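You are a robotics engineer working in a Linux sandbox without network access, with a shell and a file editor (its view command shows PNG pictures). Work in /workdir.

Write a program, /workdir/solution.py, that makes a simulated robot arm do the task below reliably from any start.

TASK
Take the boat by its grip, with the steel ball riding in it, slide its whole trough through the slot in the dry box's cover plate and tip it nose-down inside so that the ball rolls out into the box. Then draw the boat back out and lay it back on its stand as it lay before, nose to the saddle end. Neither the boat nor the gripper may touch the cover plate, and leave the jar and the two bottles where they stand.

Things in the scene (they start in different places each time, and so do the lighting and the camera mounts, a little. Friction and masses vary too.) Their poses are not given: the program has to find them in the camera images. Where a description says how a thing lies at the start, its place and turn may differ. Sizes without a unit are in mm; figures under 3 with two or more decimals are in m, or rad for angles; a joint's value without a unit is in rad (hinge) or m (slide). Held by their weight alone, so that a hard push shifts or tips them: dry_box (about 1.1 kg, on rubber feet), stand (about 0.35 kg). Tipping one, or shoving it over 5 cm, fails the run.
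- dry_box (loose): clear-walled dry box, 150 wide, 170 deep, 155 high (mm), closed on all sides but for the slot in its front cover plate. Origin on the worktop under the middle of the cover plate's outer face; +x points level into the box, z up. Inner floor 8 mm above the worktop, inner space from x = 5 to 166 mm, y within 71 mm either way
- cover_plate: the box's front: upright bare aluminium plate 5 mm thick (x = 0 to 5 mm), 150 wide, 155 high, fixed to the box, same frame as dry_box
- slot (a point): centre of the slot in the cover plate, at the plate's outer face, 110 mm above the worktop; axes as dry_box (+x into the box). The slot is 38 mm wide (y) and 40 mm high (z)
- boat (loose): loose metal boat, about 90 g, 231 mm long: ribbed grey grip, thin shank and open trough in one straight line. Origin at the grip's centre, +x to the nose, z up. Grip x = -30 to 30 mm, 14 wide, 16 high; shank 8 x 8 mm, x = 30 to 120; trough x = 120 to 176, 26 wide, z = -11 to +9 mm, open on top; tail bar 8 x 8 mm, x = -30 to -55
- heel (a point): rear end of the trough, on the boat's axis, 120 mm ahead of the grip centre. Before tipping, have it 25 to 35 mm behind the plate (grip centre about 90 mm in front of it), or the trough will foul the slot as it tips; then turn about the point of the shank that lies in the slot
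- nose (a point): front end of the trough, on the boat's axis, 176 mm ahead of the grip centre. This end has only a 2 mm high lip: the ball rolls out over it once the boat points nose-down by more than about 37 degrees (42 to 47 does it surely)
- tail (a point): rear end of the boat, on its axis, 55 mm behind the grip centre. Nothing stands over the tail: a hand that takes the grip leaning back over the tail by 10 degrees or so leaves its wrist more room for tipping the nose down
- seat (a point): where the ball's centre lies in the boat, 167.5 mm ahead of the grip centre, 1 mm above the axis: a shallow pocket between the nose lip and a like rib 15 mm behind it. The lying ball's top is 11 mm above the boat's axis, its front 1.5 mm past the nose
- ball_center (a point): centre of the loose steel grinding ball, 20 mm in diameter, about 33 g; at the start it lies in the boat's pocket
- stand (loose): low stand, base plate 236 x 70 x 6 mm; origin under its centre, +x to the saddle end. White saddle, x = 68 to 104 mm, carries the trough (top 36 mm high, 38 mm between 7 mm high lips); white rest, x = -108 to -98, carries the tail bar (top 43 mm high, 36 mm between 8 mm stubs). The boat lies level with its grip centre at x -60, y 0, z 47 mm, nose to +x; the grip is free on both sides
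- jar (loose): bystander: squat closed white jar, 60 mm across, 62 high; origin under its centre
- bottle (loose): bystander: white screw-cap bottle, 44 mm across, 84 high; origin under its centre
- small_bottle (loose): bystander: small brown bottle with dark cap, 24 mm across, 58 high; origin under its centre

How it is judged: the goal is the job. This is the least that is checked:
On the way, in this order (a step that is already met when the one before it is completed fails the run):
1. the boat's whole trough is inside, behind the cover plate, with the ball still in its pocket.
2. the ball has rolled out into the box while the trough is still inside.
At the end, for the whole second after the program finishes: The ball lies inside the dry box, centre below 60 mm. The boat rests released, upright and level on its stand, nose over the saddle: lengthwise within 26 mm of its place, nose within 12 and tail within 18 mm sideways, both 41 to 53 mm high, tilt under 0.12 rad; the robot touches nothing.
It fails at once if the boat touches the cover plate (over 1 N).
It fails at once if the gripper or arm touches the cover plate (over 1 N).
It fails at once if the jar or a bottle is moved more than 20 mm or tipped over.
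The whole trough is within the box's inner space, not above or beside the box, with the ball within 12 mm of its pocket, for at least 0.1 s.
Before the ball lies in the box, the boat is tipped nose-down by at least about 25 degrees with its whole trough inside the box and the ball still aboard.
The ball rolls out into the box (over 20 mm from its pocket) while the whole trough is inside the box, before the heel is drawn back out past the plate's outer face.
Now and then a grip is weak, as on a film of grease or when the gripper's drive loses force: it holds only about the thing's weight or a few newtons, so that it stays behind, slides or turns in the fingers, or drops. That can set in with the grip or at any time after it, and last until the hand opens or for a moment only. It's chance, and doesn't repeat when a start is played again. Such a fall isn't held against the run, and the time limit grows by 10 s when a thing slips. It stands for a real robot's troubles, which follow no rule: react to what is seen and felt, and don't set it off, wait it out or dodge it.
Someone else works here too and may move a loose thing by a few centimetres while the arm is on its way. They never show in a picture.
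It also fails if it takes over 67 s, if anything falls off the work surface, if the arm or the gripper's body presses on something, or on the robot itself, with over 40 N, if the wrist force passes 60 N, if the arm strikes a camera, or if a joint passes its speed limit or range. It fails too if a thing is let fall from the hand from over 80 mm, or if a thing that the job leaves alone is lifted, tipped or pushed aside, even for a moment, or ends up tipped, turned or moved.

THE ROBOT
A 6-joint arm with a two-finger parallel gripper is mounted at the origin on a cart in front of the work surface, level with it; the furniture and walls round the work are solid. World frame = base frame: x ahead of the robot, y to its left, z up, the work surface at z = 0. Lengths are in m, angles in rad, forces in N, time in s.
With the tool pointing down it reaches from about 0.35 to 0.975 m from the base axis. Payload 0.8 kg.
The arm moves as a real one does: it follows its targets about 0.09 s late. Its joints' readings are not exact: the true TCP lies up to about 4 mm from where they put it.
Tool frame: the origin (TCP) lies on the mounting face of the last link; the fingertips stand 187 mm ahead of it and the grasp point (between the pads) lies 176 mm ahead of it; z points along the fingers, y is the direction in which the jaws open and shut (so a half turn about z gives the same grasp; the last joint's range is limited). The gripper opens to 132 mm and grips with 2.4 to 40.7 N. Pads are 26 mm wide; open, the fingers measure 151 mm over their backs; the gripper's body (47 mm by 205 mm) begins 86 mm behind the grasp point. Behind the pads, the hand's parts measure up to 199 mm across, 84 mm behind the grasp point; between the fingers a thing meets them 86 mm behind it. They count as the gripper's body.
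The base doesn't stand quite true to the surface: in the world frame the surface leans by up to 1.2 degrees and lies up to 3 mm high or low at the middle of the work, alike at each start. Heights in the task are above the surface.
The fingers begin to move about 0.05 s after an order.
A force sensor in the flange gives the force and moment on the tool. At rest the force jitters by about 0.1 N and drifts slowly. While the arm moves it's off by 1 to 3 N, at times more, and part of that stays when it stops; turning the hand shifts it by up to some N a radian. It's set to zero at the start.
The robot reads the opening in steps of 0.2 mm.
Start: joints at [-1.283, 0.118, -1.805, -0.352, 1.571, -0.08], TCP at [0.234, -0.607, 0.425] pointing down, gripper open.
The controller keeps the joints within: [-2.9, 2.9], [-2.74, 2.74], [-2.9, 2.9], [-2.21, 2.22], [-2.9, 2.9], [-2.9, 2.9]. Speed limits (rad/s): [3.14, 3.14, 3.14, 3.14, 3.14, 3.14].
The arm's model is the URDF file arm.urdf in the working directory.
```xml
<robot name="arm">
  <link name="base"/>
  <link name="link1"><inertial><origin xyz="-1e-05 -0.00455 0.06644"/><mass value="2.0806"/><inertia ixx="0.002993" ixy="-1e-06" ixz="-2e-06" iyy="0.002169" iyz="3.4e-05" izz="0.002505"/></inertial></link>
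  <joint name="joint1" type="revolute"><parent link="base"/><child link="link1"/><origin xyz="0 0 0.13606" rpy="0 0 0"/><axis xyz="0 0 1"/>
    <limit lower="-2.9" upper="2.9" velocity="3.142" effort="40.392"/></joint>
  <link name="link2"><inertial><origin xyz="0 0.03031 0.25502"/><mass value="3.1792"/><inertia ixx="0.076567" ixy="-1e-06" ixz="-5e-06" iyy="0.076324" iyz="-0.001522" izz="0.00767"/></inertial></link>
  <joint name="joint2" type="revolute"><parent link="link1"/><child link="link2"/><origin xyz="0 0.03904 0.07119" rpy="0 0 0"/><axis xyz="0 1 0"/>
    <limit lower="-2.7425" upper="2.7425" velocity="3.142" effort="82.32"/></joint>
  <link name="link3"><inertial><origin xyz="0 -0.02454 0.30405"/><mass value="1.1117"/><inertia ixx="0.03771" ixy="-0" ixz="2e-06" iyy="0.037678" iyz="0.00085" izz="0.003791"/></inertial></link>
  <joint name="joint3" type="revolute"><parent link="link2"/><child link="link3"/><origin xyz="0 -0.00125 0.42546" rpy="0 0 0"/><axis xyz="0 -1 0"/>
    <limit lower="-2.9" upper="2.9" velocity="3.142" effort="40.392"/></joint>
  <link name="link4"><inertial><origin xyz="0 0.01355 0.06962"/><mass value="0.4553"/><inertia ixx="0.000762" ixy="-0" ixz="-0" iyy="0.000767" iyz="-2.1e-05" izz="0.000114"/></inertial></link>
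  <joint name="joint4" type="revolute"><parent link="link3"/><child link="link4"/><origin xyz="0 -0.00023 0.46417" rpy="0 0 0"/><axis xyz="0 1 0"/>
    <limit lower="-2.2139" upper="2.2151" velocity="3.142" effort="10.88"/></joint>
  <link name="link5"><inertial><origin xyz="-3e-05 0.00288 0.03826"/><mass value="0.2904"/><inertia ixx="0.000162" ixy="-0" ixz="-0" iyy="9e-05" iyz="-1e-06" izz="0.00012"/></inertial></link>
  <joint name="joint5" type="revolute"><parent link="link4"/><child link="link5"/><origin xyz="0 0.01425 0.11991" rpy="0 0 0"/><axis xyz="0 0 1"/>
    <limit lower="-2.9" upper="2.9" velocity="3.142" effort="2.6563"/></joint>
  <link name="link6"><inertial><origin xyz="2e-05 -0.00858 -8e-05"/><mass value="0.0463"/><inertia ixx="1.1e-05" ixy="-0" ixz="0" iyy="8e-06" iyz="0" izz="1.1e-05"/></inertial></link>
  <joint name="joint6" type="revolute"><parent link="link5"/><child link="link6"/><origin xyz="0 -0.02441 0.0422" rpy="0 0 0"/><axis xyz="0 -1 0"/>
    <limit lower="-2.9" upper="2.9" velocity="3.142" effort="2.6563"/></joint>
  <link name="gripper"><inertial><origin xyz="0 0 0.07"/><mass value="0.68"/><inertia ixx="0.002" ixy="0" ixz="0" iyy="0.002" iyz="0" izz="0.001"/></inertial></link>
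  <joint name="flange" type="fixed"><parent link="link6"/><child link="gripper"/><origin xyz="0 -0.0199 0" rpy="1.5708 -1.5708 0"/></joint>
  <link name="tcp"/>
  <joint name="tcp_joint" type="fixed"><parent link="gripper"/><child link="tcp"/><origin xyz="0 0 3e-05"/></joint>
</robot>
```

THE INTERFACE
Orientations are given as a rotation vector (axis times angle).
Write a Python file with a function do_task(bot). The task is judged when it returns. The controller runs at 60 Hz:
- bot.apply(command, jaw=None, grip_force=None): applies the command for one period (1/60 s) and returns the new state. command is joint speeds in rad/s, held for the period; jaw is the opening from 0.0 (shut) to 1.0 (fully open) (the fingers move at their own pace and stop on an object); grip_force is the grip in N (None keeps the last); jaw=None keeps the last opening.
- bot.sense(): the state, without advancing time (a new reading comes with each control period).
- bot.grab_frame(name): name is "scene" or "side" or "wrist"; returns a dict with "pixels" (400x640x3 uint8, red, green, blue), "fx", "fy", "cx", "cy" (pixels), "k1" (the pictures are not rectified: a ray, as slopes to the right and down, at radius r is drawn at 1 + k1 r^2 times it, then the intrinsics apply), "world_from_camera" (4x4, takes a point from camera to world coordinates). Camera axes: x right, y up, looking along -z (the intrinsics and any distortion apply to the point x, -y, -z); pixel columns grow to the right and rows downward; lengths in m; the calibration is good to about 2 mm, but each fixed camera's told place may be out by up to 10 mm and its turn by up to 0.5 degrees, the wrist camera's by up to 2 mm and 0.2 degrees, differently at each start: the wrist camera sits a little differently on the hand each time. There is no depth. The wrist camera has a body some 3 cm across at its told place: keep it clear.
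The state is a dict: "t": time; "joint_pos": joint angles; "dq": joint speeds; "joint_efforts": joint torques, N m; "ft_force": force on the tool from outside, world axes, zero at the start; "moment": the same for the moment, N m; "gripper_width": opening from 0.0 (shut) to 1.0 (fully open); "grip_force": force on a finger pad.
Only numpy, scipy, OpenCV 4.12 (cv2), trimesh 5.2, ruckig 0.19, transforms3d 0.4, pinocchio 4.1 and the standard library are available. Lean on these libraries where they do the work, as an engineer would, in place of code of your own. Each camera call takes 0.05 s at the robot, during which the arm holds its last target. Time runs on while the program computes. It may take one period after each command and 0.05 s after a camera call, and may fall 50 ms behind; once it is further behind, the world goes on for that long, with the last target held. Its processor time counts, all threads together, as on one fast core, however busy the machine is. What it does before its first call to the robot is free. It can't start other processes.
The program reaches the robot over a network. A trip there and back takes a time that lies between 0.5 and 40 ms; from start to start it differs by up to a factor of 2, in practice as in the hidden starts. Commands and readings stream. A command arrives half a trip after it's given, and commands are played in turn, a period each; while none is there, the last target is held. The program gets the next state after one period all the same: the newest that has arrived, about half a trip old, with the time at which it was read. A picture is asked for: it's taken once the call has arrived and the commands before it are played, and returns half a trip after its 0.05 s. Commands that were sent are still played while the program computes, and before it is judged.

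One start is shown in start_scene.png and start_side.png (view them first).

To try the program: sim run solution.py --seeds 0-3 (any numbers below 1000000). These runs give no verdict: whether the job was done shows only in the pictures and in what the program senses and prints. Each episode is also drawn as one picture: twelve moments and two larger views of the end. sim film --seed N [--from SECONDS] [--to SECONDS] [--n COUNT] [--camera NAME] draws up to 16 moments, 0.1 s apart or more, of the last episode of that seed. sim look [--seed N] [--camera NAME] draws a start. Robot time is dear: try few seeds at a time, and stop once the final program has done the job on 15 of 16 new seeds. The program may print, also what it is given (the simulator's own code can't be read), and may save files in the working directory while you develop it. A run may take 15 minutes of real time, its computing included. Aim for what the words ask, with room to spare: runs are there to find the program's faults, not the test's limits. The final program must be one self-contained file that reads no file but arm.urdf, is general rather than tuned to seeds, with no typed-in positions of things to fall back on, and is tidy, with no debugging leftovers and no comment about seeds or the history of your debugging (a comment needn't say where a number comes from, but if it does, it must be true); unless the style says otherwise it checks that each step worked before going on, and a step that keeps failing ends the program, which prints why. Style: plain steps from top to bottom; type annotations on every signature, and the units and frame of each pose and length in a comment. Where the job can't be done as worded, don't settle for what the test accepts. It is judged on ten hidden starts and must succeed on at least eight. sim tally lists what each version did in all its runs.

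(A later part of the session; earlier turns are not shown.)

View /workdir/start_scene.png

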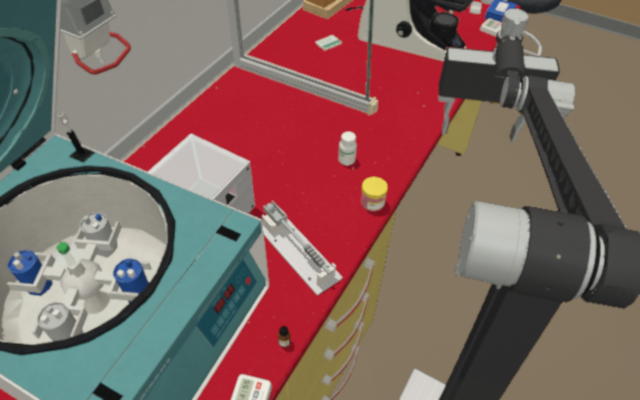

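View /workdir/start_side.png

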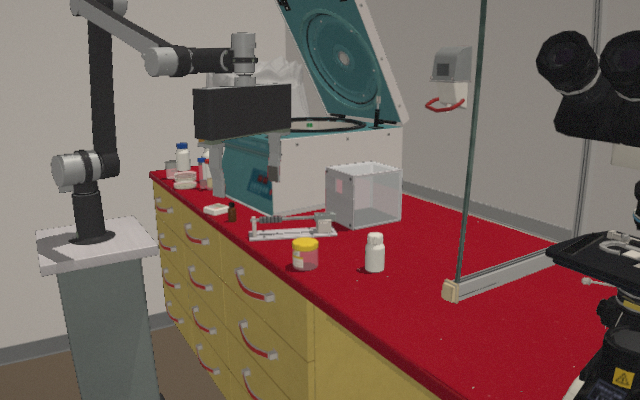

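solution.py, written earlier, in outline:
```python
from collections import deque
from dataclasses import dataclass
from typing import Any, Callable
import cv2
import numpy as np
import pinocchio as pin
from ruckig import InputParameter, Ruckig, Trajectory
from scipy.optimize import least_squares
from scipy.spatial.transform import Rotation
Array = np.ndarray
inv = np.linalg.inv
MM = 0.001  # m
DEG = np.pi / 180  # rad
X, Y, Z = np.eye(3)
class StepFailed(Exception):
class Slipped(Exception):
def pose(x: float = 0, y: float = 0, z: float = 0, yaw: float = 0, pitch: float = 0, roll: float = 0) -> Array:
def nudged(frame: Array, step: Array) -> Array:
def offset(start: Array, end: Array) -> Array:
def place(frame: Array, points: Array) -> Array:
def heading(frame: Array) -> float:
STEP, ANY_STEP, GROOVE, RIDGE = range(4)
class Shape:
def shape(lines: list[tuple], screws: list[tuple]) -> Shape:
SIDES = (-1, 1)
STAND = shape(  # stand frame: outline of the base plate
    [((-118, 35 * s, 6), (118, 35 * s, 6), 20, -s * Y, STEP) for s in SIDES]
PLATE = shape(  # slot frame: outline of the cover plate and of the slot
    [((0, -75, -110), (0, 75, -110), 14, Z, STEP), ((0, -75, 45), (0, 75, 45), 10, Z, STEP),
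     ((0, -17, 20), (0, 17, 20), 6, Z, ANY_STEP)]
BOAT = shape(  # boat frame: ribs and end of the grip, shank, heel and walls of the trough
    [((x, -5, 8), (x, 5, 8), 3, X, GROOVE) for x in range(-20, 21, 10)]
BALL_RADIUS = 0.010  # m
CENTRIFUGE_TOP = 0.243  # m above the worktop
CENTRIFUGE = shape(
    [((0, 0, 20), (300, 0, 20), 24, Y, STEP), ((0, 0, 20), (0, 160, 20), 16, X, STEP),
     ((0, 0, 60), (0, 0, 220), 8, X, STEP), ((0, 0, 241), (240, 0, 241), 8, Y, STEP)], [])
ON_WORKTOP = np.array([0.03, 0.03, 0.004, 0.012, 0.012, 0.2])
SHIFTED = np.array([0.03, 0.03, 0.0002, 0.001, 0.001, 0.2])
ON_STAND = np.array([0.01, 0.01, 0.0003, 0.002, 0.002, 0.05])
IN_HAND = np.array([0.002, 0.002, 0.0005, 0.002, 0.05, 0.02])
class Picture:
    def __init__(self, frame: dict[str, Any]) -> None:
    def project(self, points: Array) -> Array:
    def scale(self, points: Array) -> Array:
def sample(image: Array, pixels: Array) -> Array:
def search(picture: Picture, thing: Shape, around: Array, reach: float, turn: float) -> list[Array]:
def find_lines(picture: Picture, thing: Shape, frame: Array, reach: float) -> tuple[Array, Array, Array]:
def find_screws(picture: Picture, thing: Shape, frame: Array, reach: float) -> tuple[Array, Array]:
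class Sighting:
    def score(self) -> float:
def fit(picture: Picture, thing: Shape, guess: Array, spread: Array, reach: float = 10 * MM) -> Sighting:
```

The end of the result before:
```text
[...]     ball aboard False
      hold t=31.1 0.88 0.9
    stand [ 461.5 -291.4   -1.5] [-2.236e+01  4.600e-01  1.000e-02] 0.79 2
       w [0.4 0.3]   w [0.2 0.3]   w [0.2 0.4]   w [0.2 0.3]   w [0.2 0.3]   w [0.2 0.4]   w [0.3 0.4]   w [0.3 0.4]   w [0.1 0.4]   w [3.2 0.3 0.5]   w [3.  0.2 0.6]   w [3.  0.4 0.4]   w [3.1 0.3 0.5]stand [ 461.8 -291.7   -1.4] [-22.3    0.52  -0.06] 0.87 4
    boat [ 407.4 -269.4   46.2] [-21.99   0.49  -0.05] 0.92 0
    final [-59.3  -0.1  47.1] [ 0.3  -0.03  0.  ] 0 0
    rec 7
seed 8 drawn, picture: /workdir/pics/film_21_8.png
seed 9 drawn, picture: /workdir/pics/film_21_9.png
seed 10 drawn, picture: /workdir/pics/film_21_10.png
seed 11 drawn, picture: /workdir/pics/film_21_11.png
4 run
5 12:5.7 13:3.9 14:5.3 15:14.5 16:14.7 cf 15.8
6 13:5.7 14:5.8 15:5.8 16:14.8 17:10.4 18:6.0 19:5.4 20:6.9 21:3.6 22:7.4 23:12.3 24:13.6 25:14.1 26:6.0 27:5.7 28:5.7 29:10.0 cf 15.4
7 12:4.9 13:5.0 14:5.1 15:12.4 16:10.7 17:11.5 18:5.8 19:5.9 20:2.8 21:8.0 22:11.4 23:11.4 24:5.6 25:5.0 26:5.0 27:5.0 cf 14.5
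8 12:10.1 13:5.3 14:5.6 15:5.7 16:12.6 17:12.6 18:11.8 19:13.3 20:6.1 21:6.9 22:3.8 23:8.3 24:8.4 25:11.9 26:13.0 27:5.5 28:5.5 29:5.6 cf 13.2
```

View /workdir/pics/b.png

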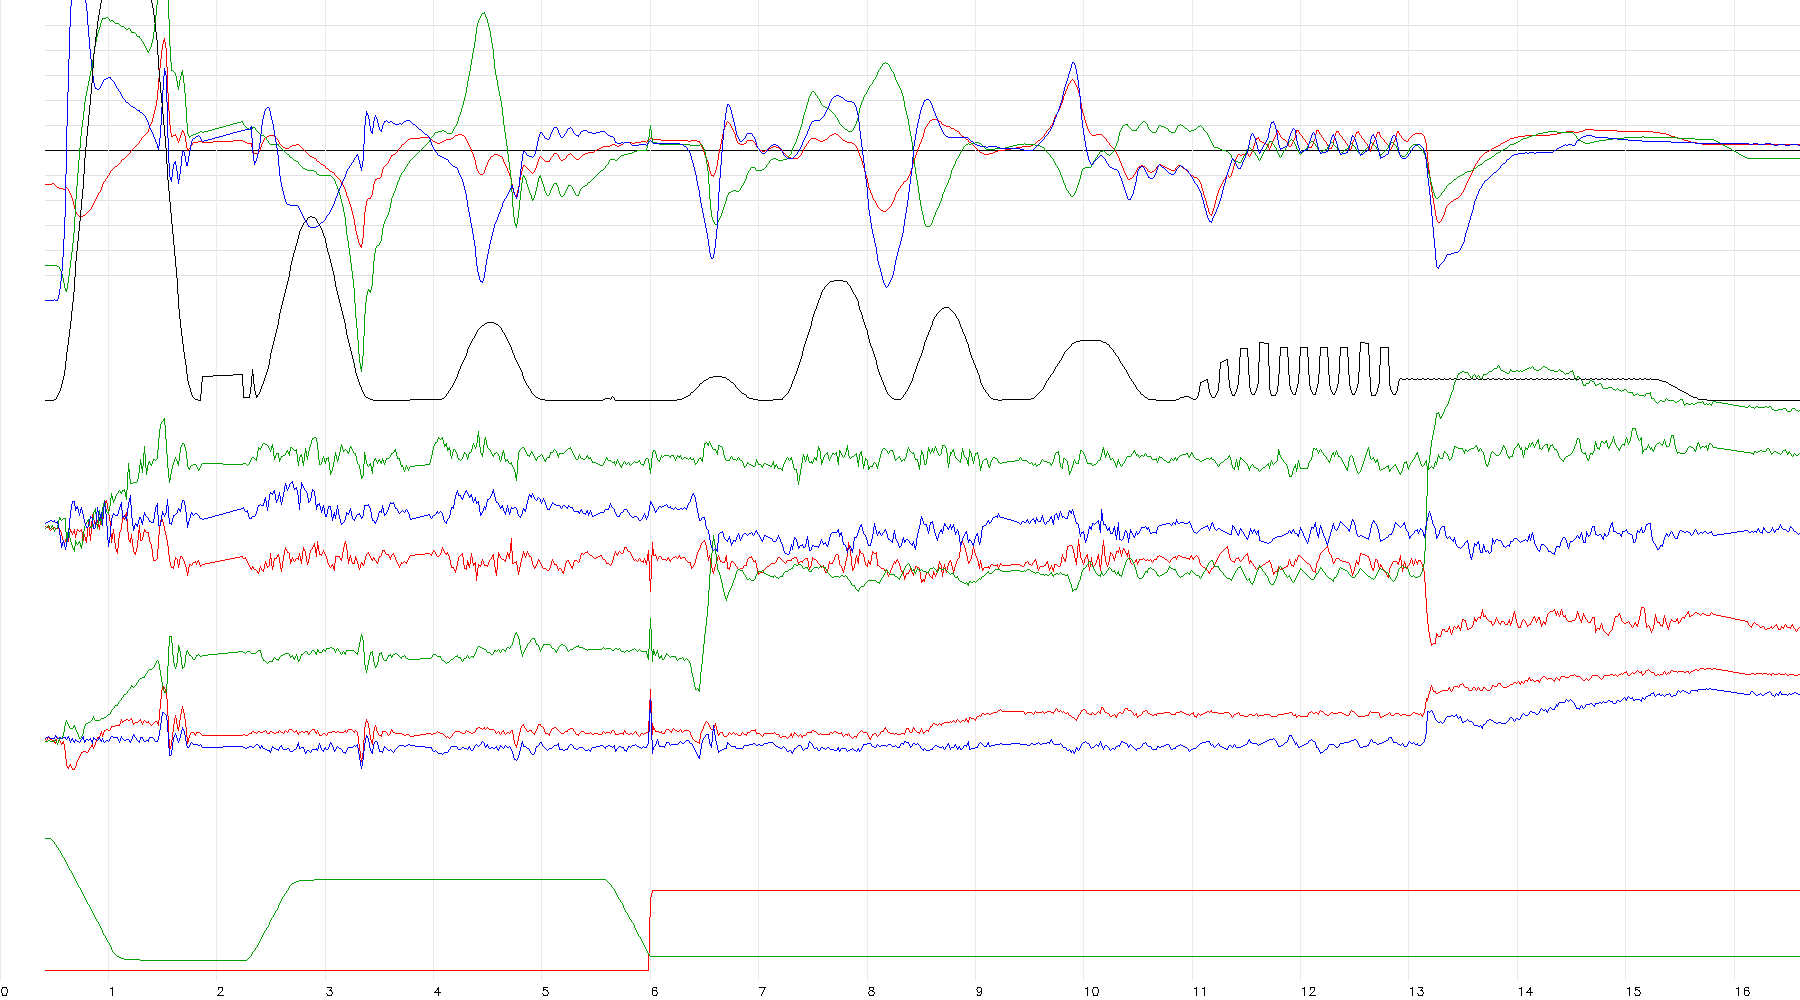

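```bash
cd /workdir/dev; cat > e.py <<'E'
import sys; sys.path.insert(0,'/workdir')
import pickle
from solution import *
r=Robot(type('b',(),{'sense':lambda s:0})())
W=1600; img=np.full((300*len(sys.argv[1:]),W,3),255,np.uint8)
for i,n in enumerate(sys.argv[1:]):
    fr,log=pickle.load(open('/workdir/dev/r/%s.pkl'%n,'rb')); ev=fr[0]['ev']; rows=[]
    for q,s in log:
        e=[e for e in ev if e[0]<=s['t']]
        if not e: continue
        _,slot,cf,hold=e[-1]; B=inv(slot@SLOT_MIDDLE)@r.hand_at(s['joint_pos'])@inv(hold); o=inv(B)[:3,3]*1000
        if o[0]<225: rows.append((s['t'],o[1],o[2],-np.degrees(np.arcsin(B[2,0]))/8,o[0]/40))
    R=np.array(rows); R=R[R[:,0]<R[0,0]+24]; x=(R[:,0]-R[0,0])/24*W
    for k in range(-6,7): cv2.line(img,(0,i*300+150+k*20),(W,i*300+150+k*20),(0,0,0) if k==0 else (225,225,225))
    for j,c in zip((1,2,3,4),[(0,160,0),(255,0,0),(0,0,255),(120,120,120)]): cv2.polylines(img,[np.c_[x,i*300+150-np.clip(R[:,j],-7,7)*20].astype(np.int32)],False,c)
cv2.imwrite('/workdir/pics/b.png',img)
E
python3 e.py 6 7 8
cat > cal.py <<'E'
import sys; sys.path.insert(0,'/workdir')
import pickle
from solution import *
for n in (0,1,2,3,6,7):
    fr,log=pickle.load(open('/workdir/dev/r/%s.pkl'%n,'rb'))
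    p=Picture(fr[1]); slot=locate(p,PLATE,pose(.66,-.33,.11),reach=.16,turn=.5).frame
    obs=[[] for _ in range(4)]
    for f in fr[1:]:
        if f['name']!='wrist' or abs(f['s']['dq']).max()>.03: continue
        p=Picture(f); sc,h=find_screws(p,PLATE,slot,4*MM)
        for a,b in zip(sc,h):
            if b[1]>12: obs[np.linalg.norm(PLATE.screws-a,axis=1).argmin()].append((p,b))
    P=np.array([least_squares(lambda x:np.concatenate([p.project(place(slot,x))-b for p,b in o]),s,loss='cauchy',f_scale=.5).x for o,s in zip(obs,PLATE.screws)])*1000
    print(n,P.round(1).tolist(),[len(o) for o in obs])
E
python3 cal.py
```

View /workdir/pics/b.png

```text
0 [[-4.9, -62.5, -93.4], [-5.9, -62.1, 38.1], [-5.1, 63.7, -93.3], [-6.1, 63.0, 38.2]] [14, 4, 13, 4]
1 [[-4.4, -62.8, -94.1], [-4.6, -62.7, 37.2], [-4.4, 63.3, -93.8], [-5.3, 62.7, 38.4]] [11, 4, 11, 4]
2 [[-3.4, -63.6, -94.5], [-4.9, -63.4, 37.9], [-2.8, 63.2, -94.9], [-3.7, 63.0, 36.6]] [12, 4, 12, 3]
3 [[-3.8, -63.8, -94.4], [-2.1, -64.1, 34.7], [-4.2, 62.4, -93.6], [-9.4, 56.4, 44.2]] [12, 4, 12, 3]
6 [[-2.2, -62.7, -96.7], [-2.1, -62.9, 34.2], [-2.0, 64.1, -97.0], [-4.6, 62.7, 37.3]] [16, 6, 17, 6]
7 [[-3.8, -62.6, -94.7], [-1.6, -63.4, 33.0], [-3.7, 63.8, -94.6], [-6.7, 61.8, 39.5]] [17, 6, 17, 6]
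```

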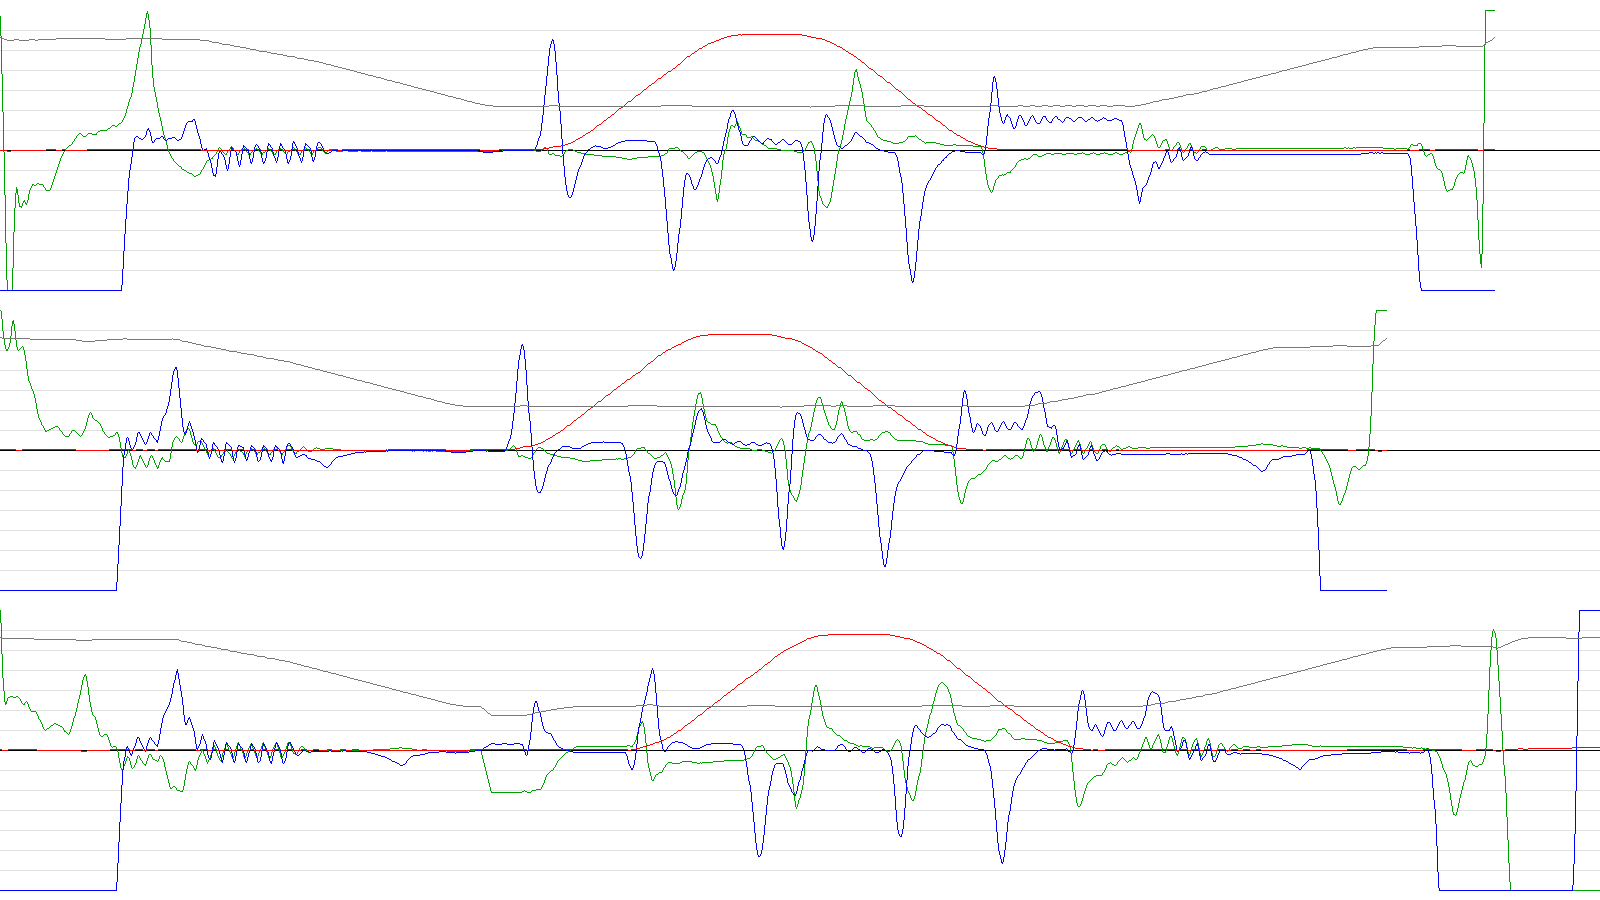

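```bash
cd /workdir/dev; cat > cal.py <<'E'
import sys; sys.path.insert(0,'/workdir')
import pickle
from solution import *
import solution as S, copy
PLATE.screws[:]=np.array([(-1,63*s,z) for s in SIDES for z in (-98,33)])*MM
ED=copy.deepcopy(PLATE); ED.screws=ED.screws[:0]
def rect(p,T,k=4):
    ys=np.arange(85,-85,-1/k); zs=np.arange(55,-120,-1/k)
    Y_,Z_=np.meshgrid(ys,zs); P=np.stack([0*Y_,Y_,Z_],-1)*MM
    im=np.nan_to_num(sample(p.rgb,p.project(place(T,P))))[...,::-1].astype(np.uint8).copy()
    f=lambda y,z:(int((85-y)*k),int((55-z)*k))
    cv2.rectangle(im,f(75,45),f(-75,-110),(255,255,0)); cv2.rectangle(im,f(19,20),f(-19,-20),(255,255,0))
    for s in PLATE.screws*1000: cv2.circle(im,f(s[1],s[2]),2,(0,255,0),-1)
    return im
ims=[]
for n in (0,1,2,3,6,7):
    fr,log=pickle.load(open('/workdir/dev/r/%s.pkl'%n,'rb'))
    p=Picture(fr[1]); slot=locate(p,PLATE,pose(.66,-.33,.11),reach=.16,turn=.5).frame; ps=[]; last=None
    for f in fr[1:]:
        if f['name']!='wrist' or abs(f['s']['dq']).max()>.03: continue
        p=Picture(f)
        if last is not None and np.linalg.norm(p.camera[:3,3]-last)<.02: continue
        s=fit(p,PLATE,slot,ON_WORKTOP,4*MM)
        if s.screws==4 and p.project(place(slot,PLATE.screws))[:,1].min()>15: last=p.camera[:3,3]; show('%d t=%.1f'%(n,f['s']['t']),s); ps.append((p,s.frame))
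    if n in (0,6): ims.append(np.hstack([rect(*ps[i],3) for i in (0,1,2)]))
cv2.imwrite('/workdir/pics/a.png',np.vstack(ims))
E
python3 cal.py
```

View /workdir/pics/a.png

```text
0 t=2.4 [ 646.6 -412.3  111.1] [-19.74  -0.23  -0.54] 1.0 4
0 t=9.9 [ 646.1 -411.8  110.8] [-19.69  -0.27  -0.55] 0.86 4
0 t=14.9 [ 646.3 -411.8  110.2] [-19.67  -0.31  -0.46] 0.75 4
1 t=2.3 [ 628.2 -303.7  111.3] [-16.87   0.02  -0.71] 0.91 4
1 t=9.3 [ 628.3 -302.7  111.3] [-16.94  -0.02  -0.7 ] 0.84 4
1 t=14.6 [ 628.7 -302.3  110.8] [-16.91  -0.03  -0.57] 0.73 4
2 t=2.5 [ 646.  -257.5  111.8] [-13.71   0.02  -0.36] 1.0 4
2 t=14.7 [ 646.2 -257.6  111.4] [-13.97  -0.04  -0.39] 0.86 4
3 t=2.3 [ 629.5 -262.9  111.5] [-15.95  -0.04  -0.83] 0.86 4
3 t=14.7 [ 630.4 -261.4  110.4] [-15.95  -0.06  -0.54] 0.64 4
6 t=9.7 [ 666.8 -341.7  110.3] [-18.3   -0.14  -0.42] 0.89 4
6 t=16.6 [ 666.9 -341.5  109.5] [-18.32  -0.17  -0.35] 0.79 4
Traceback (most recent call last):
  File "/workdir/dev/cal.py", line 25, in <module>
    if n in (0,6): ims.append(np.hstack([rect(*ps[i],3) for i in (0,1,2)]))
                                               ~~^^^
IndexError: list index out of range
```

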